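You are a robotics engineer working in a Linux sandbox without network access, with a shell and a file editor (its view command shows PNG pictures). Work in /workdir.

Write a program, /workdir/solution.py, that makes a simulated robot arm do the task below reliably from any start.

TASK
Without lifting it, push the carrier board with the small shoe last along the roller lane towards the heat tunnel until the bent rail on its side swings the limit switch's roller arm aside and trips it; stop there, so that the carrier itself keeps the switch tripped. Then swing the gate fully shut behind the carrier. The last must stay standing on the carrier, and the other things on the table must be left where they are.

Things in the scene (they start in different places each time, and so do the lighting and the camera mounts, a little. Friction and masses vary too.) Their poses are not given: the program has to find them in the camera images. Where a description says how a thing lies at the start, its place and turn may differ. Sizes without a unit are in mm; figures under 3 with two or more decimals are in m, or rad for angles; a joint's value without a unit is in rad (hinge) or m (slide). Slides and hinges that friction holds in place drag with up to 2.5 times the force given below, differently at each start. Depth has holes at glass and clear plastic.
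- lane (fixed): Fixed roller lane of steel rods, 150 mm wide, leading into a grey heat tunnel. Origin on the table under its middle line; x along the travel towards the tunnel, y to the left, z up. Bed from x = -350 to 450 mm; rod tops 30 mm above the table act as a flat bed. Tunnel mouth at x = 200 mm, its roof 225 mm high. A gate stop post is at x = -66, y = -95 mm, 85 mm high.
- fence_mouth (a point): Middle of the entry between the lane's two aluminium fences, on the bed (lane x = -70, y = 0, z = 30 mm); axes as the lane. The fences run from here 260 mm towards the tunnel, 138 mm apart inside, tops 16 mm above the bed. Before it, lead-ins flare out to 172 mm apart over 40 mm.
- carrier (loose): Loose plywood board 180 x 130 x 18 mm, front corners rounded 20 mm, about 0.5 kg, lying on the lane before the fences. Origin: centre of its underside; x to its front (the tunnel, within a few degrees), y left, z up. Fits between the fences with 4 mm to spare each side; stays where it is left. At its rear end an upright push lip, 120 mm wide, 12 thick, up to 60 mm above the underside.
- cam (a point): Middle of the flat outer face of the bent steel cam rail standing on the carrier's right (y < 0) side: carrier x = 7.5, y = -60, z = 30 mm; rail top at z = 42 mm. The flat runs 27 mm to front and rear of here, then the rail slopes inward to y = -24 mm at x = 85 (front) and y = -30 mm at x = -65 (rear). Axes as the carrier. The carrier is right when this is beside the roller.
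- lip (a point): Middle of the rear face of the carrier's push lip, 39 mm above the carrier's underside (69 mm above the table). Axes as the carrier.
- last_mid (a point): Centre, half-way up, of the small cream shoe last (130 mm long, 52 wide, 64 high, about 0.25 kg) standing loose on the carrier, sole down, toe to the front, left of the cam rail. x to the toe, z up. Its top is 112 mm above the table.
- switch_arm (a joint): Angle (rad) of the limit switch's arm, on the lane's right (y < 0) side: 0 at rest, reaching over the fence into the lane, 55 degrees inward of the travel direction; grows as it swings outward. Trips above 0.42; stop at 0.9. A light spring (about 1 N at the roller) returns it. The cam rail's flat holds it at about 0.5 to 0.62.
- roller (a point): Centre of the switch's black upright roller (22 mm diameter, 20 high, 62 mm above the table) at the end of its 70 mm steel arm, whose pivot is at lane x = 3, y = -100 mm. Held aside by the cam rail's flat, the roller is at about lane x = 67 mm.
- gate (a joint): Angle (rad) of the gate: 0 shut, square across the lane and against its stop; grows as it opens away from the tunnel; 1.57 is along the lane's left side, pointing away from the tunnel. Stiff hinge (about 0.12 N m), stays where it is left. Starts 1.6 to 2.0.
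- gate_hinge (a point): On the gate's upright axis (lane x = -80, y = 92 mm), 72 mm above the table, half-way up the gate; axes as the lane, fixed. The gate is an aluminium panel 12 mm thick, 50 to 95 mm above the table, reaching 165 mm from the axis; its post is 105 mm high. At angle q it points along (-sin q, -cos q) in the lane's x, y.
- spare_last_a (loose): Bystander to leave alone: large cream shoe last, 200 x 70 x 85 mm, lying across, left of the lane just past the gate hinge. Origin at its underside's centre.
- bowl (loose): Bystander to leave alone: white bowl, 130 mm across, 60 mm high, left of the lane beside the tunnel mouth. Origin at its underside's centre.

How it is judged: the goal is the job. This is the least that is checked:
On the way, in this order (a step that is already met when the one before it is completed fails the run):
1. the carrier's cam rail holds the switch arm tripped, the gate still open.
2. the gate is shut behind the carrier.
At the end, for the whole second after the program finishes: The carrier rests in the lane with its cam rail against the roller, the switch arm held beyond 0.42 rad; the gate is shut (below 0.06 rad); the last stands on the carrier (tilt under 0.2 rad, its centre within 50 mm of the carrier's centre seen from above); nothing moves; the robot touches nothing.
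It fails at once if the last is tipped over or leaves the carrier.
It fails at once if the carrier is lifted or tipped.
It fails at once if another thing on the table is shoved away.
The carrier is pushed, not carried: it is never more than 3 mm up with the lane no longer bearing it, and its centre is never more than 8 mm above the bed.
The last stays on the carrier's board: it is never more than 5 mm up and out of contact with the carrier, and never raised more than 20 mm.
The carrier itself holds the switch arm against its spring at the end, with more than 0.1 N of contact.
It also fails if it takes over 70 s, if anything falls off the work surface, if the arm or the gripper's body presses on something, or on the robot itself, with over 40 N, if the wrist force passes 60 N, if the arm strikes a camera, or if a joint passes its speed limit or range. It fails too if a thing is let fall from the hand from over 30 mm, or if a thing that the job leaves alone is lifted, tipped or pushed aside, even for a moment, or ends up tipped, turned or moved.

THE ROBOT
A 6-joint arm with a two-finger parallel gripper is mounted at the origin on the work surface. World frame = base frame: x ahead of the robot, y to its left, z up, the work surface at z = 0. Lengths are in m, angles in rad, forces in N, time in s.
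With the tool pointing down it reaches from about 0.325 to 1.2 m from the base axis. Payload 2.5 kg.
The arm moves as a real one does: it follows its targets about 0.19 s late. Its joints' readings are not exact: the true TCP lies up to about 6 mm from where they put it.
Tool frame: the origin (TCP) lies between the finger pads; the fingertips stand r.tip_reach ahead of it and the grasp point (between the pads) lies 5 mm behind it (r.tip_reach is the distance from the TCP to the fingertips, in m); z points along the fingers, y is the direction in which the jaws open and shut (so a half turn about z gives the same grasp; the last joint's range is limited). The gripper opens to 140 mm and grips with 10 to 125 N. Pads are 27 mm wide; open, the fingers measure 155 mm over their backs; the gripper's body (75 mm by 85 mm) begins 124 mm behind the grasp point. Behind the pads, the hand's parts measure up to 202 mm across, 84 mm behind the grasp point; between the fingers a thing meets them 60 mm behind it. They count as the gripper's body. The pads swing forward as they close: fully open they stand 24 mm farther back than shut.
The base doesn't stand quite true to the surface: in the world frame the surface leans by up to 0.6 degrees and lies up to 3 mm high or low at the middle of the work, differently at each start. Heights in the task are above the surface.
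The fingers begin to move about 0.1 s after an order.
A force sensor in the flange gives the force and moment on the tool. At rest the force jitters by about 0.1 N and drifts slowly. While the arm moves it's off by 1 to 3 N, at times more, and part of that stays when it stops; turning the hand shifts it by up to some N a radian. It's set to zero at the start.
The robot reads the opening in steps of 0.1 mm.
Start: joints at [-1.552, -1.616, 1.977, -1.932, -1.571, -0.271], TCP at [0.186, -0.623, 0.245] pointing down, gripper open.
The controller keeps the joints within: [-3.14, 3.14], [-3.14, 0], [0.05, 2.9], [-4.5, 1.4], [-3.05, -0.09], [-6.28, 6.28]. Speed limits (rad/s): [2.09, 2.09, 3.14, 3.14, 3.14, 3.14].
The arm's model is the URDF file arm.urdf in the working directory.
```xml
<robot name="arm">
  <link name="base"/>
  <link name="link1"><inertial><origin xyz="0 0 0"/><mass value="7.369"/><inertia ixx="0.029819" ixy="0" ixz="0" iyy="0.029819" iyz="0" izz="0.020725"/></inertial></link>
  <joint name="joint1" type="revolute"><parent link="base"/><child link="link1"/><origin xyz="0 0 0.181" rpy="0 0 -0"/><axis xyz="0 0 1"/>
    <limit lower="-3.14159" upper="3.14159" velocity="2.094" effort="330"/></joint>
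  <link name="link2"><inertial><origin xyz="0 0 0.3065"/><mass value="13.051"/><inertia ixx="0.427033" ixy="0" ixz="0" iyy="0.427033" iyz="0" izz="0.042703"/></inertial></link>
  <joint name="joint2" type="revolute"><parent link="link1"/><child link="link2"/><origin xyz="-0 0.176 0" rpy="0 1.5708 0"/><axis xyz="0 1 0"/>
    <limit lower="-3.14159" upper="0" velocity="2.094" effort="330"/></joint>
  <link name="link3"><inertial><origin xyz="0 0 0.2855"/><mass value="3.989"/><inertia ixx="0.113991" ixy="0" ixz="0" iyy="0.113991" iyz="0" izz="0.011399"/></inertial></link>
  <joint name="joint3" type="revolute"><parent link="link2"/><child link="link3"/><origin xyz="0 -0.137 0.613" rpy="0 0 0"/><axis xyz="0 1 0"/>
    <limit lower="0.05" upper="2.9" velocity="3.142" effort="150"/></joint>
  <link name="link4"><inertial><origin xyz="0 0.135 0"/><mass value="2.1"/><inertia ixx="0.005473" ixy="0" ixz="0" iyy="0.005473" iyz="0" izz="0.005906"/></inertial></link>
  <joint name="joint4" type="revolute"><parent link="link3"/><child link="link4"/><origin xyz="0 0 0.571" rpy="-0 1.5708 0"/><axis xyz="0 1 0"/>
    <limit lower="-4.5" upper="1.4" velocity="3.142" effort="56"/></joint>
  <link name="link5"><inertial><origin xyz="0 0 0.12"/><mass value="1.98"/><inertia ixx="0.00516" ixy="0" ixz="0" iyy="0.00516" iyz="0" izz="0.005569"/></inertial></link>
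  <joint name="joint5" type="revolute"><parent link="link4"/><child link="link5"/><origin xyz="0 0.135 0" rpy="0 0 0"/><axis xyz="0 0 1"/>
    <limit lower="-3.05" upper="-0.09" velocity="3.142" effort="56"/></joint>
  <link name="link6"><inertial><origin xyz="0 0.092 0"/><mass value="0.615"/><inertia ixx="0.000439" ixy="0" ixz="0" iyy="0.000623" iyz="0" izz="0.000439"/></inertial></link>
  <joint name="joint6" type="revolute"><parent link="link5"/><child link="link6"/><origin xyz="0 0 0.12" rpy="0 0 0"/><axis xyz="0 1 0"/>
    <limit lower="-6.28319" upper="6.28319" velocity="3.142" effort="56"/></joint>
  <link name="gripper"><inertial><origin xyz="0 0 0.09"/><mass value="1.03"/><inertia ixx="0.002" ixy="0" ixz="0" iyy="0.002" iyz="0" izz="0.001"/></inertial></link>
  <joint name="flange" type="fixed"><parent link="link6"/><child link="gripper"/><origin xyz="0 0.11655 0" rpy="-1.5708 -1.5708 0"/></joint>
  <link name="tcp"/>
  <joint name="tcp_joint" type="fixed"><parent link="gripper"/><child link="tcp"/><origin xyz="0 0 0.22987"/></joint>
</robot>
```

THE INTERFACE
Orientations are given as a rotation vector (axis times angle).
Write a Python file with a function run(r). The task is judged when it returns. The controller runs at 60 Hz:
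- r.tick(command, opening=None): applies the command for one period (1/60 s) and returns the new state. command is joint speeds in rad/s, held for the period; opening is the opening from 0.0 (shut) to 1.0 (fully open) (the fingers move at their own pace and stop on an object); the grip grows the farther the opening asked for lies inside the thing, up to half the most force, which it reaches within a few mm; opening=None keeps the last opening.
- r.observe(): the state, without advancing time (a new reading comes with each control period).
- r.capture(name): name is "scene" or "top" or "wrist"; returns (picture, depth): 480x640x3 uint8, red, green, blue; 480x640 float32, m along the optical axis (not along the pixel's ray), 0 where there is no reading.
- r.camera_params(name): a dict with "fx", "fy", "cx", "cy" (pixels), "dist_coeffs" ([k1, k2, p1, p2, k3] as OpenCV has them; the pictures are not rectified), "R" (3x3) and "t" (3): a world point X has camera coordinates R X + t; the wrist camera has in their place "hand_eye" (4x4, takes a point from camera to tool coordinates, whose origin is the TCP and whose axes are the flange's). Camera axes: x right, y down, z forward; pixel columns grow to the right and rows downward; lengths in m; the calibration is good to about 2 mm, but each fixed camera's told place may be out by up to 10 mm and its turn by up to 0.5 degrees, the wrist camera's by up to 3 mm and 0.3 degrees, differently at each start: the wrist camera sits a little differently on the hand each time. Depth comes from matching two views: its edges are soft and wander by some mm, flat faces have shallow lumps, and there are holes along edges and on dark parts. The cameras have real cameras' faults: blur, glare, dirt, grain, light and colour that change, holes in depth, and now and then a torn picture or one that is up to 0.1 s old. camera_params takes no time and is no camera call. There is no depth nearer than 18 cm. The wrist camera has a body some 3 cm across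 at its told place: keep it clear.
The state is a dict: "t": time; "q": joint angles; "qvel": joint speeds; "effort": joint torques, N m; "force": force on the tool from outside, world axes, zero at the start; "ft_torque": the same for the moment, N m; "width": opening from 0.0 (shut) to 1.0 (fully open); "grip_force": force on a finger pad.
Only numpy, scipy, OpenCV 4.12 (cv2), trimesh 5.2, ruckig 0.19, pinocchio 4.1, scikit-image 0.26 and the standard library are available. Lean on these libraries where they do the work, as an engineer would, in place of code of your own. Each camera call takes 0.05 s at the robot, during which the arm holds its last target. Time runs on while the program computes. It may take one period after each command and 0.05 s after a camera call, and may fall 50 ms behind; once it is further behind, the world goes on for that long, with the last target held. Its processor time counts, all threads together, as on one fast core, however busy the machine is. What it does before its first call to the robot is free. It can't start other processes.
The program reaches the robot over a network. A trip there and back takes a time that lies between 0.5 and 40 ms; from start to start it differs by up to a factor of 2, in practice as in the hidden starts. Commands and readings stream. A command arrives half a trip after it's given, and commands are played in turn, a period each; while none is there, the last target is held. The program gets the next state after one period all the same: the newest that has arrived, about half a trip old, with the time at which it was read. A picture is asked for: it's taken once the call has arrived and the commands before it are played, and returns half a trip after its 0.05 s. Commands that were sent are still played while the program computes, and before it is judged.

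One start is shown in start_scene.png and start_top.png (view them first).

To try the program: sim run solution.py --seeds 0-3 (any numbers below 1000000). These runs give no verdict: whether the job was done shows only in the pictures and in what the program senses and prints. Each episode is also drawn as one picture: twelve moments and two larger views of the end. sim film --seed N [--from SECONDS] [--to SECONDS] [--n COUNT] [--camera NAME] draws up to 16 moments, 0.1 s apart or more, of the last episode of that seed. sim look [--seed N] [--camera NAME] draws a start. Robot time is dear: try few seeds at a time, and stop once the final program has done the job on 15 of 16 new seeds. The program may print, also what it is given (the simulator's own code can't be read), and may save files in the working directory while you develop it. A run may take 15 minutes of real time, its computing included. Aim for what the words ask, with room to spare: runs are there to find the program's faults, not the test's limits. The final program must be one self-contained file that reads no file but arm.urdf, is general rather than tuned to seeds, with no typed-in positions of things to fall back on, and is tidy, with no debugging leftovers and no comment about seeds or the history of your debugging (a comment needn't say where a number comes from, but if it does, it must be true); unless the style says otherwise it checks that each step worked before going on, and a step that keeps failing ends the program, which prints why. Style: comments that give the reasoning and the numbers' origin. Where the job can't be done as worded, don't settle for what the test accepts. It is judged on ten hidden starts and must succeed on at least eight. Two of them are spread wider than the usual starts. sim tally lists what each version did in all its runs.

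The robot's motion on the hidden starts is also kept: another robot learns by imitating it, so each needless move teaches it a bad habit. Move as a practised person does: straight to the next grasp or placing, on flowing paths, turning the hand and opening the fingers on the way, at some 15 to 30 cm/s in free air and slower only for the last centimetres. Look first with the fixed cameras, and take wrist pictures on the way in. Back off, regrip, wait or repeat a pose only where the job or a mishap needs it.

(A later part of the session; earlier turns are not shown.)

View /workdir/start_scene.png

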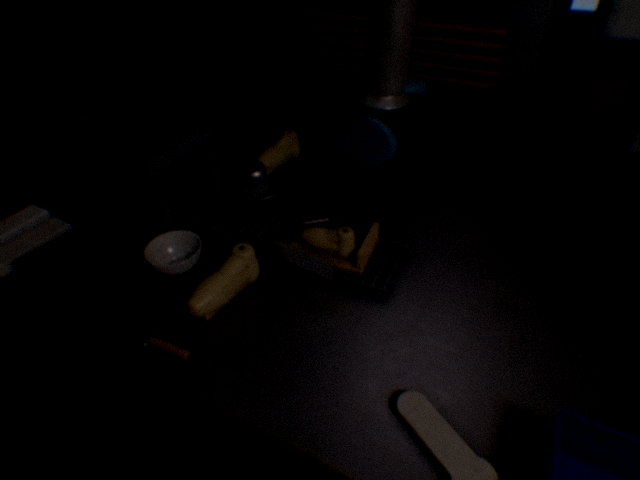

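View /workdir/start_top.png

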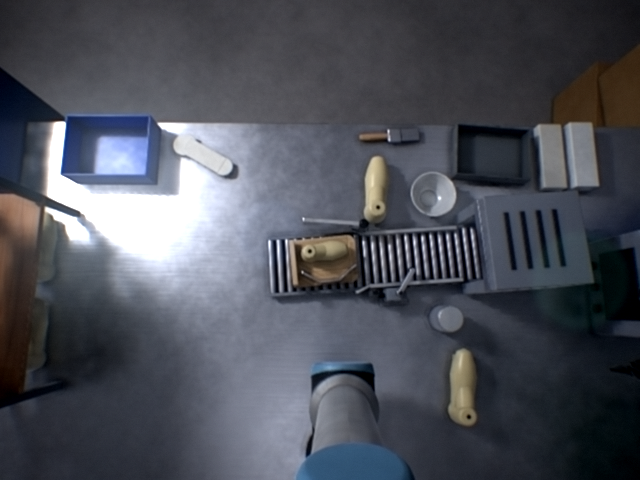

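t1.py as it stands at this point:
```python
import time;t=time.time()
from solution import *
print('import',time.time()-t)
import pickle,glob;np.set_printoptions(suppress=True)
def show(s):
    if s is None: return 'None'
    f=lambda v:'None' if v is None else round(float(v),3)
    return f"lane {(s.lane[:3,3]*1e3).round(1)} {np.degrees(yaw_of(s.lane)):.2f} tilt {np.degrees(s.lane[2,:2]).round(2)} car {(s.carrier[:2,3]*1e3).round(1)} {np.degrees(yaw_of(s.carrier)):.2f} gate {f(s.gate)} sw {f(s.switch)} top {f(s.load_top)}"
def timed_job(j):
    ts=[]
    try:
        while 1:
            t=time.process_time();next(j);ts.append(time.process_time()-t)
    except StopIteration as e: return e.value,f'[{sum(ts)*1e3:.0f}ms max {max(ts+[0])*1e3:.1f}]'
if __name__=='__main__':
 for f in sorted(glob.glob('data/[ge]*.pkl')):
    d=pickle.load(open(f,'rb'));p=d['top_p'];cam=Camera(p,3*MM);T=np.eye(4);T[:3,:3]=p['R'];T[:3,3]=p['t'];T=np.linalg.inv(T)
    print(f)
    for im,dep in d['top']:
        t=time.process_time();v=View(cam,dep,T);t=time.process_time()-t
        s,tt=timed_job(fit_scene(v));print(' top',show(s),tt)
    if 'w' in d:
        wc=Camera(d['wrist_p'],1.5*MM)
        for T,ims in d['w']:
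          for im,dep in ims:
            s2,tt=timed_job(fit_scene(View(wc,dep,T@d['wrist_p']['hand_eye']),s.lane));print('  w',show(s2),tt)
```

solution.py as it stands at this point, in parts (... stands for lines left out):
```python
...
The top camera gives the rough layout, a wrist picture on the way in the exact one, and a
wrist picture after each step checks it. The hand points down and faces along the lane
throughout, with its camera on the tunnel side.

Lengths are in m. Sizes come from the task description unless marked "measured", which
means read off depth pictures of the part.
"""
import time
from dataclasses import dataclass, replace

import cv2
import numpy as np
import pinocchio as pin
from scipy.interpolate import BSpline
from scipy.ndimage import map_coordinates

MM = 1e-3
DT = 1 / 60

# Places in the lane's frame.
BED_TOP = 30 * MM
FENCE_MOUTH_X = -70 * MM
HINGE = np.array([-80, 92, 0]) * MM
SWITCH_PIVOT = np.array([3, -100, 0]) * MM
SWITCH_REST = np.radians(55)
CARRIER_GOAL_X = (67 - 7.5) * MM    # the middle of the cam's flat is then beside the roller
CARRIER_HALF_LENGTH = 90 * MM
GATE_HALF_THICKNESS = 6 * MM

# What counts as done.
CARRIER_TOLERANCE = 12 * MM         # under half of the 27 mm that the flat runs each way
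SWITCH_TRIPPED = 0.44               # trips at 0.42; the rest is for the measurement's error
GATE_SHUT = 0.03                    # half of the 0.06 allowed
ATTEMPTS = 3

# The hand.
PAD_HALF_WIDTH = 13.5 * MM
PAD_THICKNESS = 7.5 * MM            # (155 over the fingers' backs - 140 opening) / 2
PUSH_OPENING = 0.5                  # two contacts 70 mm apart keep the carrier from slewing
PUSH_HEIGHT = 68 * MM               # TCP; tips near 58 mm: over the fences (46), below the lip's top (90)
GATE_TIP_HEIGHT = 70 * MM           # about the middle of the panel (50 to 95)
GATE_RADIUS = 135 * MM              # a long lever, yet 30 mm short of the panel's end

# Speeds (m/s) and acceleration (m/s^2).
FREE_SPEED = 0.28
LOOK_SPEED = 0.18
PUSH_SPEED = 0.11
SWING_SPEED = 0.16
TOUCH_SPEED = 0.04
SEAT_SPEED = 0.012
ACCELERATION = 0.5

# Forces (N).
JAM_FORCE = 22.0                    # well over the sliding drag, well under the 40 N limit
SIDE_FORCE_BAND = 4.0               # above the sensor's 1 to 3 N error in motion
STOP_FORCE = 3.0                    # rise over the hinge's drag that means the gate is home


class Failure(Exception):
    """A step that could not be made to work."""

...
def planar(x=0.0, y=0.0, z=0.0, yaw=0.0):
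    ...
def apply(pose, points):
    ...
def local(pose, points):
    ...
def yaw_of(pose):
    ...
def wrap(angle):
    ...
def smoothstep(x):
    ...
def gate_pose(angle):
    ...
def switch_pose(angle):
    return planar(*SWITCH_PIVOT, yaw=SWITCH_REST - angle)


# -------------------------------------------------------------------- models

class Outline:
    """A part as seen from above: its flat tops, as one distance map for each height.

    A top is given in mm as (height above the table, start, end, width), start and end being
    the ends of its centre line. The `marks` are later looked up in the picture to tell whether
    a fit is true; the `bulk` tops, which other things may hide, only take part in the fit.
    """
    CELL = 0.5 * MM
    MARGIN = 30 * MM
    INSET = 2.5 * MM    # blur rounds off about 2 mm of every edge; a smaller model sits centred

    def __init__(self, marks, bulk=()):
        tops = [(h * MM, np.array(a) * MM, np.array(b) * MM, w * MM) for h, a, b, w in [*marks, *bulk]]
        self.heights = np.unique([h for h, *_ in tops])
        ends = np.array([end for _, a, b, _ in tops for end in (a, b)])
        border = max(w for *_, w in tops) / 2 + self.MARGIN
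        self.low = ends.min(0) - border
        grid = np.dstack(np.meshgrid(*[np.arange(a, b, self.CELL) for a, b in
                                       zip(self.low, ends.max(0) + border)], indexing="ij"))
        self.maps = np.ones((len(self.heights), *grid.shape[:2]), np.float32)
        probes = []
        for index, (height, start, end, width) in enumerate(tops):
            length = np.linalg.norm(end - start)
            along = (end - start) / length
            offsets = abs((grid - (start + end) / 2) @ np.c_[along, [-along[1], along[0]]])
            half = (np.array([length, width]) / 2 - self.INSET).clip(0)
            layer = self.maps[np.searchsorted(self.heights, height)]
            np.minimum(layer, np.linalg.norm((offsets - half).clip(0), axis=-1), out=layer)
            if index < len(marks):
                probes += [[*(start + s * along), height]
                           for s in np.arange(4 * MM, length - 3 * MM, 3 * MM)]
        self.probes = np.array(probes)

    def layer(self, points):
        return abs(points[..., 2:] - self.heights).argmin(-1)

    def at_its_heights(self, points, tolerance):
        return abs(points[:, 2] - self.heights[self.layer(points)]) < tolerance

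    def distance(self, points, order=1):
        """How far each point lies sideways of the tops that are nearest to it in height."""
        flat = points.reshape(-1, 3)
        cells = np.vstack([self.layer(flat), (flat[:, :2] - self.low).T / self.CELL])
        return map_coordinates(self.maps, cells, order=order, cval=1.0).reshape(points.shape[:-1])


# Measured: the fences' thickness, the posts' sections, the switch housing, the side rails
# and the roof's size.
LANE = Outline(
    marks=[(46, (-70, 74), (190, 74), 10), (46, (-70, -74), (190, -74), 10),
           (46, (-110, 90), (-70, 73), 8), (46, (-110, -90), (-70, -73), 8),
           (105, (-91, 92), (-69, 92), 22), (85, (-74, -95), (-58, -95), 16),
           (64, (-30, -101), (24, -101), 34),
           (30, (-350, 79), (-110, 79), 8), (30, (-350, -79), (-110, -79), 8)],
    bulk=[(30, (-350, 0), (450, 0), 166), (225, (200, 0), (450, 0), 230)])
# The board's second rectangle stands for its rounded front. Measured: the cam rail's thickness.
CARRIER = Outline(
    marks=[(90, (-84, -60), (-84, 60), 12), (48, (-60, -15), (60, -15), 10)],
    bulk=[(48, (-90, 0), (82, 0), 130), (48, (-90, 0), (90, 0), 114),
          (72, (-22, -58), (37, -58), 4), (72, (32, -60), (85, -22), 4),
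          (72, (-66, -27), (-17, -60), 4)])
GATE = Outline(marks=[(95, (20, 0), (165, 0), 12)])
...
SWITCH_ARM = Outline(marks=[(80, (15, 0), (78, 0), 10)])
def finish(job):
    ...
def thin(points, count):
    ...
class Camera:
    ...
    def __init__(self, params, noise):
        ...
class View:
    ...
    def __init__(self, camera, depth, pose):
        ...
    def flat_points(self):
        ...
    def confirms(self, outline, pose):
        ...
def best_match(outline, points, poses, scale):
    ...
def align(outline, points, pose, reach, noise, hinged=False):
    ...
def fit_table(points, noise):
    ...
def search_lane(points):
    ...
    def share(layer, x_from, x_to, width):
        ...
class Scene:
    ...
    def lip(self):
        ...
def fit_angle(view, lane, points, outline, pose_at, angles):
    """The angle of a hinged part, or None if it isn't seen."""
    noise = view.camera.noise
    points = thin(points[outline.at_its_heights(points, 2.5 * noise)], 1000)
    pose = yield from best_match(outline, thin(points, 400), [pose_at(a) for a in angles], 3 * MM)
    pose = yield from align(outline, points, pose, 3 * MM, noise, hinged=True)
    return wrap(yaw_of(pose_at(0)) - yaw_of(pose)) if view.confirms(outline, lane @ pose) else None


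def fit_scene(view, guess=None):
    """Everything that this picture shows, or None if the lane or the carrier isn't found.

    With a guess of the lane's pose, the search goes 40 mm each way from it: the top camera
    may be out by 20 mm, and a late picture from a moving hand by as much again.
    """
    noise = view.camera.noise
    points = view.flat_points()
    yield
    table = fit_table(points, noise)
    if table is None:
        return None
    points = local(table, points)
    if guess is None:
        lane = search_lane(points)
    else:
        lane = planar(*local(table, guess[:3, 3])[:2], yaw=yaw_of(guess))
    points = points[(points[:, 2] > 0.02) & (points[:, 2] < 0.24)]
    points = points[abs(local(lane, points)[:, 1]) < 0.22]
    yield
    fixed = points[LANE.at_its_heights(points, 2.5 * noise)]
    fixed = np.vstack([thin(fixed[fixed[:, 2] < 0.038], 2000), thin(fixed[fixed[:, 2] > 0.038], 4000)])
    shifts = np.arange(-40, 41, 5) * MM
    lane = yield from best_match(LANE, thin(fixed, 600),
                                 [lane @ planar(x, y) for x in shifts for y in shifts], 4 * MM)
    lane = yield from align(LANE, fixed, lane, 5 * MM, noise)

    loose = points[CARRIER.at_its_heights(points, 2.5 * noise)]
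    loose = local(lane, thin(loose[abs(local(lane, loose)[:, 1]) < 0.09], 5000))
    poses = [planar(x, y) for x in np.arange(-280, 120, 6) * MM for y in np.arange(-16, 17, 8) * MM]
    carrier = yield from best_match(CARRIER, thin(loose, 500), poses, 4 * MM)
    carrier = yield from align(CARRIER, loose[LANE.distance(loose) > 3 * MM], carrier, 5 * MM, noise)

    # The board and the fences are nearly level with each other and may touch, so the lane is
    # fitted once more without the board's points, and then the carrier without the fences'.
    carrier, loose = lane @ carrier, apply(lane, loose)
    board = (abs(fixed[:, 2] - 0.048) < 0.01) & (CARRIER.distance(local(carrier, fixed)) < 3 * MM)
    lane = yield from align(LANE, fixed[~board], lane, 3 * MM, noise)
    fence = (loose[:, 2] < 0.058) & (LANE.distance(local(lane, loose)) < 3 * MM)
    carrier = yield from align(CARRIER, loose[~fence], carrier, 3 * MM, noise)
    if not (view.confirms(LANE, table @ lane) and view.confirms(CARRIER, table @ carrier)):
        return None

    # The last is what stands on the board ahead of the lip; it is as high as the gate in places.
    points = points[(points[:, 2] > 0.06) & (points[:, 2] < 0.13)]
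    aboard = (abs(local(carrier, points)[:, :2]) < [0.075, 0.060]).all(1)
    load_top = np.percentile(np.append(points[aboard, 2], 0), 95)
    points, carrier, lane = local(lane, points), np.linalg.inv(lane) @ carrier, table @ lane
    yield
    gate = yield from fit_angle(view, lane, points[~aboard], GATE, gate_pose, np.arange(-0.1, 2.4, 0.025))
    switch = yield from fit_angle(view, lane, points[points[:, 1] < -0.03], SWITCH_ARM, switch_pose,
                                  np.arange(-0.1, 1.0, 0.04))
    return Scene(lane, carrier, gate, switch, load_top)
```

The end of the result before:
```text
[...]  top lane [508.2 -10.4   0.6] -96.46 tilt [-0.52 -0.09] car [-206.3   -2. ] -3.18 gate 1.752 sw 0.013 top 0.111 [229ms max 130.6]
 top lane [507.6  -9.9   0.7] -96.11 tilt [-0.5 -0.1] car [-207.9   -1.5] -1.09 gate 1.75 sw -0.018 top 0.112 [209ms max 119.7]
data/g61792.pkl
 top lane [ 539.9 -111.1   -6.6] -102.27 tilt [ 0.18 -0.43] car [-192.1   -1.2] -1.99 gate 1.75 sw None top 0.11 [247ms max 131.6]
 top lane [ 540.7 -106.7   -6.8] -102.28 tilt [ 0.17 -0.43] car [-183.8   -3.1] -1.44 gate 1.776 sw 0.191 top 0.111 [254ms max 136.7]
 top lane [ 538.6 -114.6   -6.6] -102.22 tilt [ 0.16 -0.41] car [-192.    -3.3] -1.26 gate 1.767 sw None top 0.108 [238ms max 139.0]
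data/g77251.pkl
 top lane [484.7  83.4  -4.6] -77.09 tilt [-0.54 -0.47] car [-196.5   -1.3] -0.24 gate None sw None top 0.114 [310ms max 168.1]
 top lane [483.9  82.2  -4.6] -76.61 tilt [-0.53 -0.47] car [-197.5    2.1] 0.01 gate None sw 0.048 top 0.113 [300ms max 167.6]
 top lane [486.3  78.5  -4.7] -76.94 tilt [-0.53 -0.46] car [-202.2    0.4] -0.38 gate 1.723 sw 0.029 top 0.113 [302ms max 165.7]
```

```bash
cd /workdir; cat > edit2.py <<'E'
s=open('solution.py').read()
def rep(a,b):
    global s
    assert s.count(a)==1,a
    s=s.replace(a,b)
rep('''    def at_its_heights(self, points, tolerance):
        return abs(points[:, 2] - self.heights[self.layer(points)]) < tolerance
''','''    def pick(self, points, noise, count):
        """Up to `count` points at each of the part's heights, so that small tops have a say."""
        return np.vstack([thin(points[abs(points[:, 2] - h) < 2.5 * noise], count) for h in self.heights])
''')
rep('''    bulk=[(30, (-350, 0), (450, 0), 166), (225, (200, 0), (450, 0), 230)])''',
'''    bulk=[(30, (-350, 0), (450, 0), 166), (225, (200, 0), (450, 0), 230),
          (0, (-600, 0), (-350, 0), 200), (0, (-600, 183), (450, 183), 200), (0, (-600, -183), (450, -183), 200)])''')
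rep('''(72, (-66, -27), (-17, -60), 4)])''','''(72, (-66, -27), (-17, -60), 4),
          (30, (-600, 0), (-90, 0), 240), (30, (90, 0), (600, 0), 240),
          (30, (-100, 92), (100, 92), 54), (30, (-100, -92), (100, -92), 54)])''')
rep('''    CELL = 0.5 * MM''','''    CELL = 1 * MM''')
rep("thin(points[outline.at_its_heights(points, 2.5 * noise)], 1000)","outline.pick(points, noise, 1000)")
rep("(points[:, 2] > 0.02) & (points[:, 2] < 0.24)]\n    points = points[abs(local(lane, points)[:, 1]) < 0.22]","(points[:, 2] > -0.01) & (points[:, 2] < 0.24)]\n    points = points[(abs(local(lane, points)[:, :2]) < [0.47, 0.2]).all(1)]")
rep('''    fixed = points[LANE.at_its_heights(points, 2.5 * noise)]
    fixed = np.vstack([thin(fixed[fixed[:, 2] < 0.038], 2000), thin(fixed[fixed[:, 2] > 0.038], 4000)])
''','''    fixed = LANE.pick(points, noise, 2500)
''')
rep("thin(fixed, 600),\n","LANE.pick(fixed, noise, 120),\n")
rep('''    loose = points[CARRIER.at_its_heights(points, 2.5 * noise)]
    loose = local(lane, thin(loose[abs(local(lane, loose)[:, 1]) < 0.09], 5000))
''','''    loose = local(lane, points)
    loose = CARRIER.pick(loose[abs(loose[:, 1]) < 0.085], noise, 2500)
''')
rep("thin(loose, 500), poses","CARRIER.pick(loose, noise, 150), poses")
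rep("loose[LANE.distance(loose) > 3 * MM], carrier, 5","loose[abs(loose[:, 1]) < 0.066], carrier, 5")
rep("fence = (loose[:, 2] < 0.058) &","fence = (abs(loose[:, 2] - 0.046) < 0.01) &")
open('solution.py','w').write(s)
E
python edit2.py; OMP_NUM_THREADS=1 python t1.py
```

```text
import 1.9323103427886963
data/e51533.pkl
 top lane [539.9  13.4   4.4] -103.69 tilt [-0.4  -0.14] car [-194.6   11.8] 1.58 gate 1.925 sw -0.064 top 0.11 [241ms max 127.8]
 top lane [540.   11.8   4.2] -103.52 tilt [-0.37 -0.19] car [-195.1   10.8] 0.38 gate 1.936 sw -0.045 top 0.114 [253ms max 132.7]
 top lane [539.3  12.8   4.3] -103.79 tilt [-0.4  -0.19] car [-194.8    9.7] 1.81 gate 1.925 sw None top 0.112 [257ms max 130.6]
  w lane [534.8  13.8   2.1] -104.61 tilt [-0.21 -0.13] car [-188.5    7.5] 2.10 gate None sw 0.015 top 0.113 [131ms max 7.5]
  w lane [534.8  13.6   2. ] -104.51 tilt [-0.21 -0.12] car [-188.4    8.1] 2.02 gate None sw 0.006 top 0.112 [131ms max 7.6]
  w lane [534.4  13.5   2. ] -104.41 tilt [-0.21 -0.11] car [-189.4    8.5] 1.60 gate 1.944 sw 0.001 top 0.099 [120ms max 5.5]
  w lane [534.4  13.4   2. ] -104.45 tilt [-0.19 -0.12] car [-189.9    8.1] 1.44 gate 1.944 sw 0.001 top 0.099 [121ms max 5.4]
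  w lane [534.1  15.2   2.2] -104.73 tilt [-0.14 -0.07] car [-187.5    7.9] 1.72 gate 1.93 sw None top 0.113 [146ms max 7.5]
  w lane [534.3  15.    2.3] -104.59 tilt [-0.15 -0.07] car [-187.6    8. ] 1.61 gate 1.932 sw None top 0.113 [136ms max 7.7]
  w lane [532.7  14.4   2.6] -104.65 tilt [-0.1  -0.02] car [-189.2    7.8] 2.42 gate 1.933 sw None top 0.113 [115ms max 6.8]
  w lane [532.9  14.4   2.5] -104.52 tilt [-0.12 -0.02] car [-189.2    8.1] 2.32 gate 1.935 sw None top 0.113 [116ms max 6.7]
  w lane [533.   11.2   2.7] -104.84 tilt [-0.04 -0.52] car [-187.9    8.6] 2.79 gate 1.94 sw None top 0.113 [122ms max 7.1]
  w lane [533.1  11.3   2.8] -104.88 tilt [-0.03 -0.53] car [-187.7    8.5] 2.39 gate 1.939 sw None top 0.113 [118ms max 6.2]
  w None [60ms max 6.2]
  w None [58ms max 6.9]
data/e77251.pkl
 top lane [486.6  75.7  -4.7] -76.59 tilt [-0.54 -0.46] car [-204.2    0.9] 0.28 gate None sw -0.005 top 0.114 [237ms max 116.2]
 top lane [486.   75.6  -4.7] -76.64 tilt [-0.53 -0.47] car [-205.5    2.4] -0.14 gate None sw -0.06 top 0.113 [250ms max 121.5]
 top lane [487.4  74.8  -4.8] -76.39 tilt [-0.53 -0.46] car [-206.3    2.5] -0.21 gate 1.726 sw -0.061 top 0.113 [270ms max 124.5]
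  w lane [492.7  63.1   0.1] -77.98 tilt [-0.09 -0.72] car [-202.9    0.2] -1.51 gate 1.67 sw -0.007 top 0.113 [125ms max 6.1]
  w lane [493.   62.8   0.1] -77.96 tilt [-0.11 -0.72] car [-203.3    0.1] -1.79 gate 1.662 sw -0.01 top 0.113 [138ms max 7.5]
  w lane [493.3  62.7   0. ] -78.05 tilt [-0.1  -0.72] car [-204.6   -0.8] -0.99 gate 1.75 sw 0.001 top 0.099 [136ms max 7.2]
  w lane [493.3  62.8   0. ] -77.93 tilt [-0.11 -0.72] car [-204.2   -0.3] -1.14 gate 1.751 sw -0.0 top 0.099 [121ms max 6.8]
  w lane [491.8  64.5   0.3] -78.10 tilt [-0.   -0.68] car [-201.6   -0.6] -0.44 gate 1.715 sw None top 0.113 [123ms max 6.8]
  w lane [492.   64.8   0.2] -77.97 tilt [-0.03 -0.69] car [-201.3   -0.3] -0.55 gate 1.714 sw None top 0.113 [117ms max 5.6]
  w lane [492.1  63.8   0.4] -77.81 tilt [ 0.05 -0.64] car [-203.6   -0.3] -0.43 gate 1.722 sw None top 0.113 [113ms max 5.7]
  w lane [491.9  64.1   0.4] -77.78 tilt [ 0.04 -0.65] car [-203.2   -0.2] -0.49 gate 1.722 sw None top 0.113 [136ms max 7.9]
  w lane [490.4  60.7   0.8] -77.81 tilt [ 0.13 -0.81] car [-202.5   -0.3] -0.54 gate 1.724 sw None top 0.113 [122ms max 6.2]
  w lane [491.4  60.1   0.8] -77.61 tilt [ 0.14 -0.8 ] car [-203.2   -0.2] -0.54 gate 1.722 sw None top 0.113 [121ms max 7.1]
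  w None [67ms max 7.4]
  w lane [490.3  57.3   1.4] -77.90 tilt [ 0.2  -0.75] car [-202.    0.] 0.01 gate None sw None top 0.0 [68ms max 7.4]
data/g38747.pkl
 top lane [508.  -97.2   0.1] -101.19 tilt [-0.55  0.24] car [-198.1    6.2] -3.43 gate None sw -0.084 top 0.112 [348ms max 184.3]
 top lane [508.3 -97.    0.2] -101.42 tilt [-0.53  0.23] car [-198.     6.5] -3.43 gate 1.771 sw -0.059 top 0.111 [348ms max 176.5]
 top lane [507.9 -97.1   0.2] -101.03 tilt [-0.53  0.25] car [-198.1    9.8] -3.68 gate 1.769 sw -0.067 top 0.112 [353ms max 184.1]
data/g51533.pkl
 top lane [539.9  13.4   4.4] -103.69 tilt [-0.4  -0.14] car [-194.6   11.8] 1.58 gate 1.925 sw -0.064 top 0.11 [354ms max 185.8]
 top lane [540.   11.8   4.2] -103.52 tilt [-0.37 -0.19] car [-195.1   10.8] 0.38 gate 1.936 sw -0.045 top 0.114 [349ms max 180.7]
 top lane [539.3  12.8   4.3] -103.79 tilt [-0.4  -0.19] car [-194.8    9.7] 1.81 gate 1.925 sw None top 0.112 [356ms max 183.9]
data/g56529.pkl
 top lane [ 512.5 -144.2    4. ] -87.31 tilt [0.16 0.5 ] car [-211.9    1.8] -0.40 gate 1.755 sw -0.004 top 0.112 [257ms max 138.1]
 top lane [ 513.1 -145.2    4.3] -87.48 tilt [0.16 0.51] car [-213.     0.9] -2.75 gate 1.755 sw -0.099 top 0.113 [229ms max 123.7]
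 top lane [ 512.7 -145.4    4.2] -87.52 tilt [0.17 0.47] car [-212.6    1.2] -2.18 gate 1.764 sw -0.055 top 0.112 [243ms max 130.4]
data/g58914.pkl
 top lane [506.9 -14.3   0.6] -96.13 tilt [-0.51 -0.09] car [-213.9    1.9] -2.81 gate 1.75 sw -0.049 top 0.113 [276ms max 143.3]
 top lane [507.8 -13.4   0.6] -96.16 tilt [-0.52 -0.09] car [-212.1    0.3] -4.77 gate 1.762 sw -0.027 top 0.111 [239ms max 126.7]
 top lane [507.7 -14.3   0.7] -95.80 tilt [-0.5 -0.1] car [-213.8    2.3] -1.52 gate 1.75 sw None top 0.112 [243ms max 124.8]
data/g61792.pkl
 top lane [ 538.6 -116.7   -6.6] -101.95 tilt [ 0.18 -0.43] car [-199.1    0.4] -2.92 gate 1.745 sw 0.009 top 0.11 [262ms max 144.0]
 top lane [ 538.6 -117.2   -6.7] -101.98 tilt [ 0.16 -0.44] car [-199.7   -1.9] -1.84 gate 1.755 sw 0.044 top 0.111 [237ms max 130.2]
 top lane [ 538.3 -116.7   -6.6] -102.03 tilt [ 0.16 -0.41] car [-198.9   -1.8] -2.02 gate 1.768 sw None top 0.108 [278ms max 133.2]
data/g77251.pkl
 top lane [486.6  75.7  -4.7] -76.59 tilt [-0.54 -0.46] car [-204.2    0.9] 0.28 gate None sw -0.005 top 0.114 [282ms max 143.4]
 top lane [486.   75.6  -4.7] -76.64 tilt [-0.53 -0.47] car [-205.5    2.4] -0.14 gate None sw -0.06 top 0.113 [271ms max 142.2]
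 top lane [487.4  74.8  -4.8] -76.39 tilt [-0.53 -0.46] car [-206.3    2.5] -0.21 gate 1.726 sw -0.061 top 0.113 [290ms max 147.2]
```

```bash
cd /workdir; cat >> solution.py <<'E'


# -------------------------------------------------------------------- motion
# A path is an array of rows (x, y, z, yaw, speed limit) for the TCP, in the world.

def in_lane(lane, rows):
    """Path rows from (x, y, z, speed limit) in the lane's frame, the hand facing along the lane."""
    rows = np.atleast_2d(rows)
    return np.c_[apply(lane, rows[:, :3]), np.full(len(rows), yaw_of(lane)), rows[:, 3]]


def arc_length(path):
    return np.r_[0, np.cumsum(np.linalg.norm(np.diff(path[:, :3], axis=0), axis=1))]


def curve(*rows):
    """A smooth path from the first row to the last that stays within the hull of those between."""
    rows = np.vstack(rows)
    rows[:, 3] = np.unwrap(rows[:, 3])
    knots = np.r_[0, 0, 0, np.linspace(0, 1, len(rows) - 2), 1, 1, 1]
    return BSpline(knots, rows, 3)(np.linspace(0, 1, 400))


def schedule(path, start_speed, end_speed):
    """One row per control period along the path, its last column now the speed itself."""
    path = path.copy()
    path[:, 3] = np.unwrap(path[:, 3])
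    length = arc_length(path)
    s = np.linspace(0, length[-1], max(int(length[-1] / MM), 8))
    path = np.column_stack([np.interp(s, length, column) for column in path.T])
    bend = np.linalg.norm(np.gradient(np.gradient(path[:, :3], s, axis=0), s, axis=0), axis=1)
    squared = np.minimum(path[:, 4] ** 2, ACCELERATION / np.maximum(bend, 1e-6))
    squared[0], squared[-1] = start_speed ** 2, end_speed ** 2
    ramp = 2 * ACCELERATION * s
    squared = np.minimum.accumulate(squared - ramp) + ramp
    squared = np.minimum.accumulate((squared + ramp)[::-1])[::-1] - ramp
    path[:, 4] = speed = np.sqrt(squared.clip(0))
    times = np.r_[0, np.cumsum(2 * np.diff(s) / (speed[1:] + speed[:-1]))]
    ticks = np.linspace(0, times[-1], max(round(times[-1] / DT), 1) + 1)[1:]
    travelled = CubicHermiteSpline(times, s, speed)(ticks)
    return np.column_stack([np.interp(travelled, s, column) for column in path.T])


class Arm:
    """Cartesian control of the downward-pointing hand, and its camera."""

    def __init__(self, robot):
        self.robot = robot
        self.state = robot.observe()
        self.joints = np.array(self.state["q"])
        start = self.tool_pose(self.joints)
        self.target = np.r_[start[:3, 3], yaw_of(start), 0.0]
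        params = robot.camera_params("wrist")
        self.camera, self.hand_eye = Camera(params, noise=1.5 * MM), np.array(params["hand_eye"])
        self.forces = deque([self.state["force"]], maxlen=12)

    @staticmethod
    def tool_pose(joints):
        pin.framesForwardKinematics(MODEL, MODEL_DATA, np.asarray(joints))
        return MODEL_DATA.oMf[TCP].homogeneous.copy()

    @property
    def position(self):
        return self.tool_pose(self.state["q"])[:3, 3]

    def here(self, speed):
        return np.r_[self.target[:4], speed]

    def force(self, periods=3):
        return np.mean(list(self.forces)[-periods:], axis=0)

    def step(self, row, opening=None):
        """Send one period's joint speeds: a Newton step from the last joint targets to the row."""
        pose = self.tool_pose(self.joints)
        rotation = planar(yaw=row[3])[:3, :3] @ np.diag([1.0, -1, -1])
        error = np.r_[row[:3] - pose[:3, 3], pin.log3(rotation @ pose[:3, :3].T)]
        jacobian = pin.computeFrameJacobian(MODEL, MODEL_DATA, self.joints, TCP, pin.LOCAL_WORLD_ALIGNED)
        speeds = np.linalg.solve(jacobian, error) / DT
        speeds /= max(1, np.max(abs(speeds) / (0.8 * MODEL.velocityLimit)))
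        self.joints = self.joints + speeds * DT
        self.target = row
        self.state = self.robot.tick(speeds, opening)
        self.forces.append(self.state["force"])

    def follow(self, path, opening=None, end_speed=0.0, until=None):
        """Follow the path from the present speed. Returns what is left if `until` ends it early."""
        rows = schedule(path, self.target[4], end_speed)
        for index, row in enumerate(rows):
            self.step(row, opening)
            if until is not None and until():
                return rows[index:]
        return None

    def settle(self):
        """Hold the target until the arm, which follows 0.19 s late, has all but reached it."""
        for _ in range(30):
            self.step(self.here(0.0))
            if np.linalg.norm(self.position - self.target[:3]) < 1 * MM:
                break

    def snap(self):
        """A wrist picture, placed by the joint readings just before and after it."""
        before = self.robot.observe()
        depth = self.robot.capture("wrist")[1]
        self.state = after = self.robot.observe()
        share = np.clip(1 - CAMERA_CALL / max(after["t"] - before["t"], DT), 0, 1)
        joints = (1 - share) * np.array(before["q"]) + share * np.array(after["q"])
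        return View(self.camera, depth, self.tool_pose(joints) @ self.hand_eye)


class Background:
    """Runs a fitting generator a slice per call, short enough to fit in a control period."""

    def __init__(self, job):
        self.job, self.result = job, None

    def done(self):
        deadline = time.process_time() + 0.006
        try:
            while time.process_time() < deadline:
                next(self.job)
        except StopIteration as end:
            self.result = end.value
            return True
        return False


# ---------------------------------------------------------------------- task

def survey(robot):
    """The rough layout, from the top camera."""
    params = robot.camera_params("top")
    camera, world_to_camera = Camera(params, noise=3 * MM), np.eye(4)
    world_to_camera[:3, :3], world_to_camera[:3, 3] = params["R"], params["t"]
    for _ in range(2 * ATTEMPTS):
        scene = finish(fit_scene(View(camera, robot.capture("top")[1], np.linalg.inv(world_to_camera))))
        if scene is not None:
            return scene
    raise Failure("the top camera does not show the lane with the carrier on it")


def inspect(arm, lane, good):
    """Look from a standstill. A picture that fails `good` may just be a bad one, so it is retaken."""
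    arm.settle()
    scene = None
    for _ in range(ATTEMPTS):
        scene = finish(fit_scene(arm.snap(), lane)) or scene
        if scene is not None and good(scene):
            break
    if scene is None:
        raise Failure("the wrist camera does not show the lane with the carrier on it")
    return scene


def push_start(scene, speed):
    """The path row with the pads 12 mm behind the lip."""
    x, y, _ = scene.lip
    return in_lane(scene.lane, [x - PAD_HALF_WIDTH - 12 * MM, y, PUSH_HEIGHT, speed])[0]


def approach(arm, rough):
    """Fly in over the carrier, looking on the way, and hook down behind the lip."""
    start = local(rough.lane, arm.target[:3])
    x, y, _ = rough.lip
    behind = x - PAD_HALF_WIDTH - 45 * MM
    over = np.array([x + 0.11, y])
    # At 0.30 m the fingertips pass the tunnel's roof (225 mm) with 60 mm to spare.
    cruise = [[*(start[:2] + share * (over - start[:2])), 0.30, FREE_SPEED] for share in (0.12, 0.4, 0.7)]
    path = curve(arm.here(FREE_SPEED), in_lane(rough.lane, cruise + [
        [*over, 0.25, LOOK_SPEED], [behind, y, 0.19, LOOK_SPEED],
        [behind, y, 0.11, LOOK_SPEED], [behind, y, PUSH_HEIGHT, 0.1]]), push_start(rough, TOUCH_SPEED))
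    turn = wrap(yaw_of(rough.lane) - arm.target[3])
    path[:, 3] = arm.target[3] + turn * smoothstep(arc_length(path) / (0.7 * arc_length(path)[-1]))

    # From over lane x = -170 mm the fingers hide least of the fence mouth, gate and carrier.
    rest = arm.follow(path, PUSH_OPENING, TOUCH_SPEED,
                      until=lambda: local(rough.lane, arm.position)[0] < max(-0.17, x + 0.08))
    fit = Background(fit_scene(arm.snap(), rough.lane))
    rest = arm.follow(rest, None, TOUCH_SPEED, until=lambda: fit.done() or arm.target[2] < 0.16)
    scene = fit.result
    if scene is None:
        cut = np.searchsorted(arc_length(rest), 1.1 * arm.target[4] ** 2 / (2 * ACCELERATION))
        arm.follow(rest[:cut + 2])
        rest = rest[cut + 1:]
        scene = inspect(arm, rough.lane, lambda seen: seen.gate is not None)
    if scene.gate is None:
        scene.gate = rough.gate

    # What the wrist picture corrects is blended into the rest of the way down.
    shift = push_start(scene, 0)[:4] - rest[-1, :4]
    shift[3] = wrap(shift[3])
    length = arc_length(rest)
    rest[:, :4] += smoothstep(length / (0.7 * length[-1]))[:, None] * shift
    arm.follow(rest, None, TOUCH_SPEED)
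    return scene


def push(arm, scene):
    """Push the carrier to its goal, centring it before it enters the fences. False on a jam."""
    x0, y0, z0 = local(scene.lane, arm.target[:3])
    contact = scene.lip[0] - PAD_HALF_WIDTH
    goal = CARRIER_GOAL_X - CARRIER_HALF_LENGTH - PAD_HALF_WIDTH
    # The board's straight sides start 160 mm ahead of the lip, where its 20 mm corners end.
    entry = max(FENCE_MOUTH_X - 160 * MM - PAD_HALF_WIDTH, contact + 50 * MM)
    x = np.linspace(x0, goal, 200)
    y = y0 - scene.lip[1] * smoothstep((x - contact) / (entry - contact))
    # Sinking 2 mm on the way means that the pads' friction never lifts the lip.
    z = z0 - 2 * MM * (x - x0) / 0.28
    # The arm is 0.19 s behind its target, so each change of pace is set that much later.
    speed = np.interp(x, [contact + 12 * MM, contact + 25 * MM, entry + 20 * MM, entry + 50 * MM],
                      [TOUCH_SPEED, ENTRY_SPEED, ENTRY_SPEED, PUSH_SPEED])
    speed = np.minimum(speed, np.interp(goal - x, [0, 30 * MM], [TOUCH_SPEED / 2, PUSH_SPEED]))
    path = in_lane(scene.lane, np.c_[x, y, z, speed])
    path[:, 3] = arm.target[3]
    tare = arm.force(12)
    jammed = arm.follow(path, until=lambda: np.linalg.norm(arm.force() - tare) > JAM_FORCE) is not None
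    if jammed:
        relief = np.r_[arm.position - 8 * MM * scene.lane[:3, 0], arm.target[3], FREE_SPEED]
        arm.follow(np.vstack([arm.here(FREE_SPEED), relief]))
    return not jammed


def tripped(scene):
    return (abs(scene.carrier[0, 3] - CARRIER_GOAL_X) < CARRIER_TOLERANCE
            and scene.switch is not None and scene.switch > SWITCH_TRIPPED)


def trip_switch(arm, scene):
    """Push until the wrist camera shows the cam holding the switch arm aside."""
    for _ in range(ATTEMPTS):
        touching = push(arm, scene)
        seen = inspect(arm, scene.lane, tripped)
        scene = replace(seen, gate=scene.gate if scene.gate is not None else seen.gate)
        if tripped(scene):
            if touching:
                # The pads are on the lip, so any gap that the picture shows between them is the
                # camera's own error. Taking it out places the gate's stop to about 1 mm.
                gap = scene.lip[0] - PAD_HALF_WIDTH - local(scene.lane, arm.position)[0]
                scene.lane = scene.lane @ planar(x=-np.clip(gap, -5 * MM, 5 * MM))
            return scene
        if scene.carrier[0, 3] > CARRIER_GOAL_X - 3 * MM:
            break
    raise Failure(f"the switch is not tripped: arm at {scene.switch} rad, carrier "
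                  f"{(scene.carrier[0, 3] - CARRIER_GOAL_X) / MM:+.0f} mm from its goal")


def beside_gate(angle, gap=0.0):
    """Lane x, y at which the shut fingers stand `gap` off the gate's outer face."""
    along = np.array([-np.sin(angle), -np.cos(angle)])
    outward = np.array([-np.cos(angle), np.sin(angle)])
    fingers = abs(outward) @ [PAD_HALF_WIDTH, PAD_THICKNESS]
    return HINGE[:2] + GATE_RADIUS * along + (GATE_HALF_THICKNESS + fingers + gap) * outward


def swing_gate(arm, scene, lead_in):
    """Come down outside the gate, sweep it round on to its stop and draw back up."""
    def rows(points):
        path = in_lane(scene.lane, points)
        path[:, 3] = arm.target[3]
        return path

    low = GATE_TIP_HEIGHT + arm.robot.tip_reach
    outside = beside_gate(scene.gate, 35 * MM)
    descent = curve(arm.here(FREE_SPEED), rows(lead_in + [
        [*outside, HOP_HEIGHT, FREE_SPEED], [*outside, low + 30 * MM, SWING_SPEED],
        [*outside, low, 0.1], [*beside_gate(scene.gate, 10 * MM), low, TOUCH_SPEED]]))
    # The sweep slows to a creep 4 mm before the stop, and goes on 4 mm at most beyond it.
    margin = 4 * MM / GATE_RADIUS
    angles = np.linspace(max(scene.gate, 2 * margin), margin, 100)
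    travel = (angles[0] - angles) * GATE_RADIUS
    speeds = np.interp(travel, [12 * MM, 40 * MM], [TOUCH_SPEED, SWING_SPEED])
    sweep = rows([[*beside_gate(a), low, v] for a, v in zip(angles, speeds)])
    tare = arm.force(12)
    if arm.follow(np.vstack([descent, sweep]), 0.0, SEAT_SPEED,
                  until=lambda: np.linalg.norm(arm.force() - tare) > JAM_FORCE) is None:
        drag = arm.force(12)
        arm.follow(rows([[*beside_gate(a), low, SEAT_SPEED] for a in (margin, -margin)]),
                   until=lambda: (drag - arm.force()) @ scene.lane[:3, 0] > STOP_FORCE)

    # Off the gate first, so that the pads don't drag up its face; then up to where the camera
    # sees gate, last and switch together.
    x, y, z = local(scene.lane, arm.position)
    angle = np.arctan2(HINGE[0] - x, HINGE[1] - y)
    back = np.array([x, y]) + 15 * MM * np.array([-np.cos(angle), np.sin(angle)])
    arm.follow(curve(arm.here(0.1), rows([[*back, z, 0.1], [*back, z + 30 * MM, FREE_SPEED],
                                          [*back, 0.20, FREE_SPEED]])))


def shut(scene):
    return scene.gate is not None and scene.gate < GATE_SHUT


def last_stands(scene):
    """Standing, its top is 112 mm above the table; on its side it would be 100 mm."""
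    return scene.load_top > 106 * MM


def shut_gate(arm, scene):
    """Swing the gate until the wrist camera shows it shut, and check the rest once more."""
    if scene.gate is None:
        raise Failure("the gate was not found in any picture")
    # The hand leaves the lip straight back, so as not to drag it up, and hops over the gate.
    x, y, z = local(scene.lane, arm.target[:3])
    lead_in = [[x - 20 * MM, y, z, 0.12], [x - 40 * MM, y + 15 * MM, HOP_HEIGHT, FREE_SPEED]]
    for _ in range(ATTEMPTS):
        swing_gate(arm, scene, lead_in)
        seen = inspect(arm, scene.lane, lambda s: shut(s) and tripped(s) and last_stands(s))
        if not last_stands(seen):
            raise Failure("the last is no longer standing on the carrier")
        if not tripped(seen):
            raise Failure("the carrier no longer holds the switch tripped")
        if shut(seen):
            return seen
        if seen.gate is None:
            raise Failure("the gate can't be seen after the swing")
        scene, lead_in = seen, []
    raise Failure(f"the gate stays open by {scene.gate:.2f} rad")


def run(r):
    try:
        arm = Arm(r)
        scene = approach(arm, survey(r))
        scene = trip_switch(arm, scene)
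        scene = shut_gate(arm, scene)
        print(f"done: switch arm at {scene.switch:.2f} rad, gate at {scene.gate:.3f} rad, carrier "
              f"{(scene.carrier[0, 3] - CARRIER_GOAL_X) / MM:+.0f} mm from its goal")
    except Failure as failure:
        print("stopped:", failure)
E
python - <<'E'
s=open('solution.py').read()
def rep(a,b):
    global s
    assert s.count(a)==1,a
    s=s.replace(a,b)
rep("import time\n","import time\nfrom collections import deque\n")
rep("import BSpline","import BSpline, CubicHermiteSpline")
rep("DT = 1 / 60\n",'''DT = 1 / 60
CAMERA_CALL = 0.05

MODEL = pin.buildModelFromUrdf("arm.urdf")
MODEL_DATA = MODEL.createData()
TCP = MODEL.getFrameId("tcp")
''')
rep("PUSH_SPEED = 0.11","ENTRY_SPEED = 0.08\nPUSH_SPEED = 0.14")
rep("PUSH_HEIGHT = 68","PUSH_HEIGHT = 70")
rep("GATE_RADIUS =","HOP_HEIGHT = 175 * MM               # spline corner; the tips cross the gate over 25 mm above it\nGATE_RADIUS =")
s='\n'.join(l for l in s.split('\n') if not l.startswith('SIDE_FORCE'))
open('solution.py','w').write(s)
E
cat > tail.py <<'E'

# ---- dev logging
import pickle
_run=run;_fit=fit_scene;LOG=dict(s=[],v=[])
def fit_scene(view,guess=None):
    s=yield from _fit(view,guess)
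    LOG['v'].append((LOG['s'][-1][0] if LOG['s'] else 0,view.depth,view.pose,guess,None if s is None else dict(vars(s))))
    return s
_step=Arm.step
def _st(self,row,opening=None):
    _step(self,row,opening);s=self.state
    LOG['s'].append(np.r_[s['t'],row,self.position,s['force'],s['width']])
Arm.step=_st
def run(r):
    try:_run(r)
    finally:
        f=lambda v:'None' if v is None else round(float(v),3)
        np.set_printoptions(suppress=True)
        for t,_,_,_,d in LOG['v']:
            if d is None: print(t,'None');continue
            s=Scene(**d);print(f"{t:.1f} lane {(s.lane[:3,3]*1e3).round(1)} {np.degrees(yaw_of(s.lane)):.2f} car {(s.carrier[:2,3]*1e3).round(1)} {np.degrees(yaw_of(s.carrier)):.2f} gate {f(s.gate)} sw {f(s.switch)} top {f(s.load_top)}")
        LOG['p']={n:r.camera_params(n) for n in('top','wrist')};k=int(abs(LOG['p']['top']['t'][0])*1e6)
        pickle.dump(LOG,open(f'data/r{k}.pkl','wb'));print('log',k)
E
cat > t4.py <<'E'
# offline kinematic dry run: clearances and speeds
from solution import *
import solution as S
class R:
    tip_reach=.014
    def __init__(s):s.q=np.array([-1.552,-1.616,1.977,-1.932,-1.571,-0.271]);s.t=0;s.h=[s.q.copy()]*12;s.v=[]
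    def observe(s):return dict(q=s.h[-11],t=s.t,force=np.zeros(3))
    def tick(s,v,o=None):s.q=s.q+v*DT;s.h.append(s.q);s.t+=DT;s.v.append(v);return s.observe()
    def capture(s,n):return None,None
    def camera_params(s,n):return dict(fx=400,fy=400,cx=320,cy=240,dist_coeffs=np.zeros(5),hand_eye=np.eye(4))
for yaw,g in[(-90,1.8),(-120,1.55),(-60,2.1)]:
    L=planar(.52,0,0,np.radians(yaw));sc=Scene(L,planar(-.2,.008),g,0,.112)
    def fs(v,gs):
        for i in range(17):
            t=time.process_time()
            while time.process_time()<t+.007:pass
            yield
        return sc
    S.fit_scene=fs;r=R();a=Arm(r);approach(a,sc);n0=len(r.h);push(a,sc);a.settle();n1=len(r.h)
    x,y,z=local(L,a.target[:3]);swing_gate(a,sc,[[x-.02,y,z,.12],[x-.04,y+.015,HOP_HEIGHT,FREE_SPEED]])
    P=local(L,np.array([a.tool_pose(q)[:3,3] for q in r.h]));print(yaw,n0/60,n1/60,len(P)/60,abs(np.array(r.v)).max(0).round(2))
    G=local(gate_pose(g),P[n1:n1+150]);k=(abs(G[:,1])<.02)&(G[:,0]<.18);print(' tip z over gate',(G[k,2][:8]-.014).round(3))
    k=(P[:,0]>.15)&(P[:,0]<.5);print(' min z by tunnel',P[k,2].min())
    if yaw==-90:
        v=np.linalg.norm(np.diff(P,axis=0),axis=1)*60
        for i in range(12,len(P)-1,12):print(round(i/60,1),(P[i]*1e3).round(),round(v[i],3))
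E
python t4.py
```

```text
-90 5.9 9.166666666666666 15.516666666666667 [0.68 0.43 0.45 0.58 0.01 0.81]
 tip z over gate [0.155 0.156 0.156 0.157 0.157 0.157 0.157 0.157]
 min z by tunnel 0.2892449737644435
0.2 [ 623. -334.  245.] 0.013
0.4 [ 614. -330.  251.] 0.113
0.6 [ 587. -319.  263.] 0.213
0.8 [ 542. -300.  279.] 0.28
1.0 [ 492. -278.  290.] 0.28
1.2 [ 441. -257.  296.] 0.28
1.4 [ 389. -235.  299.] 0.28
1.6 [ 338. -213.  300.] 0.28
1.8 [ 286. -191.  300.] 0.28
2.0 [ 235. -169.  300.] 0.28
2.2 [ 183. -147.  299.] 0.278
2.4 [ 132. -125.  297.] 0.274
2.6 [  83. -104.  294.] 0.267
2.8 [ 34. -83. 289.] 0.257
3.0 [-11. -64. 282.] 0.244
3.2 [-55. -47. 274.] 0.23
3.4 [-96. -31. 266.] 0.217
3.6 [-135.  -18.  257.] 0.205
3.8 [-173.   -8.  247.] 0.195
4.0 [-209.   -0.  237.] 0.187
4.2 [-244.    4.  225.] 0.183
4.4 [-277.    7.  212.] 0.18
4.6 [-309.    8.  195.] 0.179
4.8 [-335.    8.  172.] 0.159
5.0 [-347.    8.  142.] 0.174
5.2 [-348.    8.  109.] 0.154
5.4 [-344.    8.   82.] 0.101
5.6 [-330.    8.   72.] 0.069
5.8 [-319.    8.   70.] 0.046
6.0 [-311.    8.   70.] 0.04
6.2 [-303.    8.   70.] 0.04
6.4 [-295.    8.   70.] 0.04
6.6 [-286.    6.   70.] 0.058
6.8 [-272.    4.   70.] 0.08
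7.0 [-256.    1.   70.] 0.08
7.2 [-240.   -0.   69.] 0.08
7.4 [-224.   -0.   69.] 0.081
7.6 [-205.   -0.   69.] 0.119
7.8 [-178.   -0.   69.] 0.14
8.0 [-150.   -0.   69.] 0.14
8.2 [-122.   -0.   69.] 0.14
8.4 [-94.  -0.  68.] 0.14
8.6 [-67.  -0.  68.] 0.107
8.8 [-51.  -0.  68.] 0.048
9.0 [-45.  -0.  68.] 0.017
9.2 [-45.   0.  68.] 0.029
9.4 [-57.   1.  76.] 0.129
9.6 [-72.  10. 104.] 0.188
9.8 [-89.  27. 136.] 0.223
10.0 [-112.   55.  160.] 0.248
10.2 [-144.   96.  171.] 0.272
10.4 [-174.  138.  167.] 0.219
10.6 [-193.  164.  153.] 0.132
10.8 [-200.  172.  129.] 0.172
11.0 [-200.  171.   98.] 0.112
11.2 [-203.  160.   86.] 0.071
11.4 [-205.  150.   84.] 0.042
11.6 [-207.  142.   84.] 0.04
11.8 [-209.  134.   84.] 0.04
12.0 [-211.  126.   84.] 0.041
12.2 [-214.  115.   84.] 0.087
12.4 [-216.   90.   84.] 0.16
12.6 [-212.   58.   84.] 0.16
12.8 [-201.   28.   84.] 0.16
13.0 [-183.    2.   84.] 0.16
13.2 [-159.  -19.   84.] 0.16
13.4 [-131.  -35.   84.] 0.16
13.6 [-108.  -41.   84.] 0.066
13.8 [-103.  -43.   84.] 0.012
14.0 [-100.  -43.   84.] 0.012
14.2 [-98. -43.  84.] 0.012
14.4 [-96. -43.  84.] 0.005
14.6 [-99. -43.  85.] 0.062
14.8 [-108.  -42.  100.] 0.144
15.0 [-111.  -42.  138.] 0.242
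15.2 [-111.  -42.  178.] 0.145
15.4 [-111.  -42.  198.] 0.046
-120 5.966666666666667 9.233333333333333 15.233333333333333 [0.61 0.44 0.5  0.54 0.01 1.  ]
 tip z over gate [0.156 0.156 0.157 0.157 0.157 0.157 0.157 0.157]
 min z by tunnel 0.2965618188274282
-60 5.633333333333334 8.9 15.55 [0.75 0.42 0.37 0.61 0.01 0.66]
 tip z over gate [0.154 0.155 0.155 0.156 0.156 0.157 0.157 0.157]
 min z by tunnel 0.24529264230036057
```

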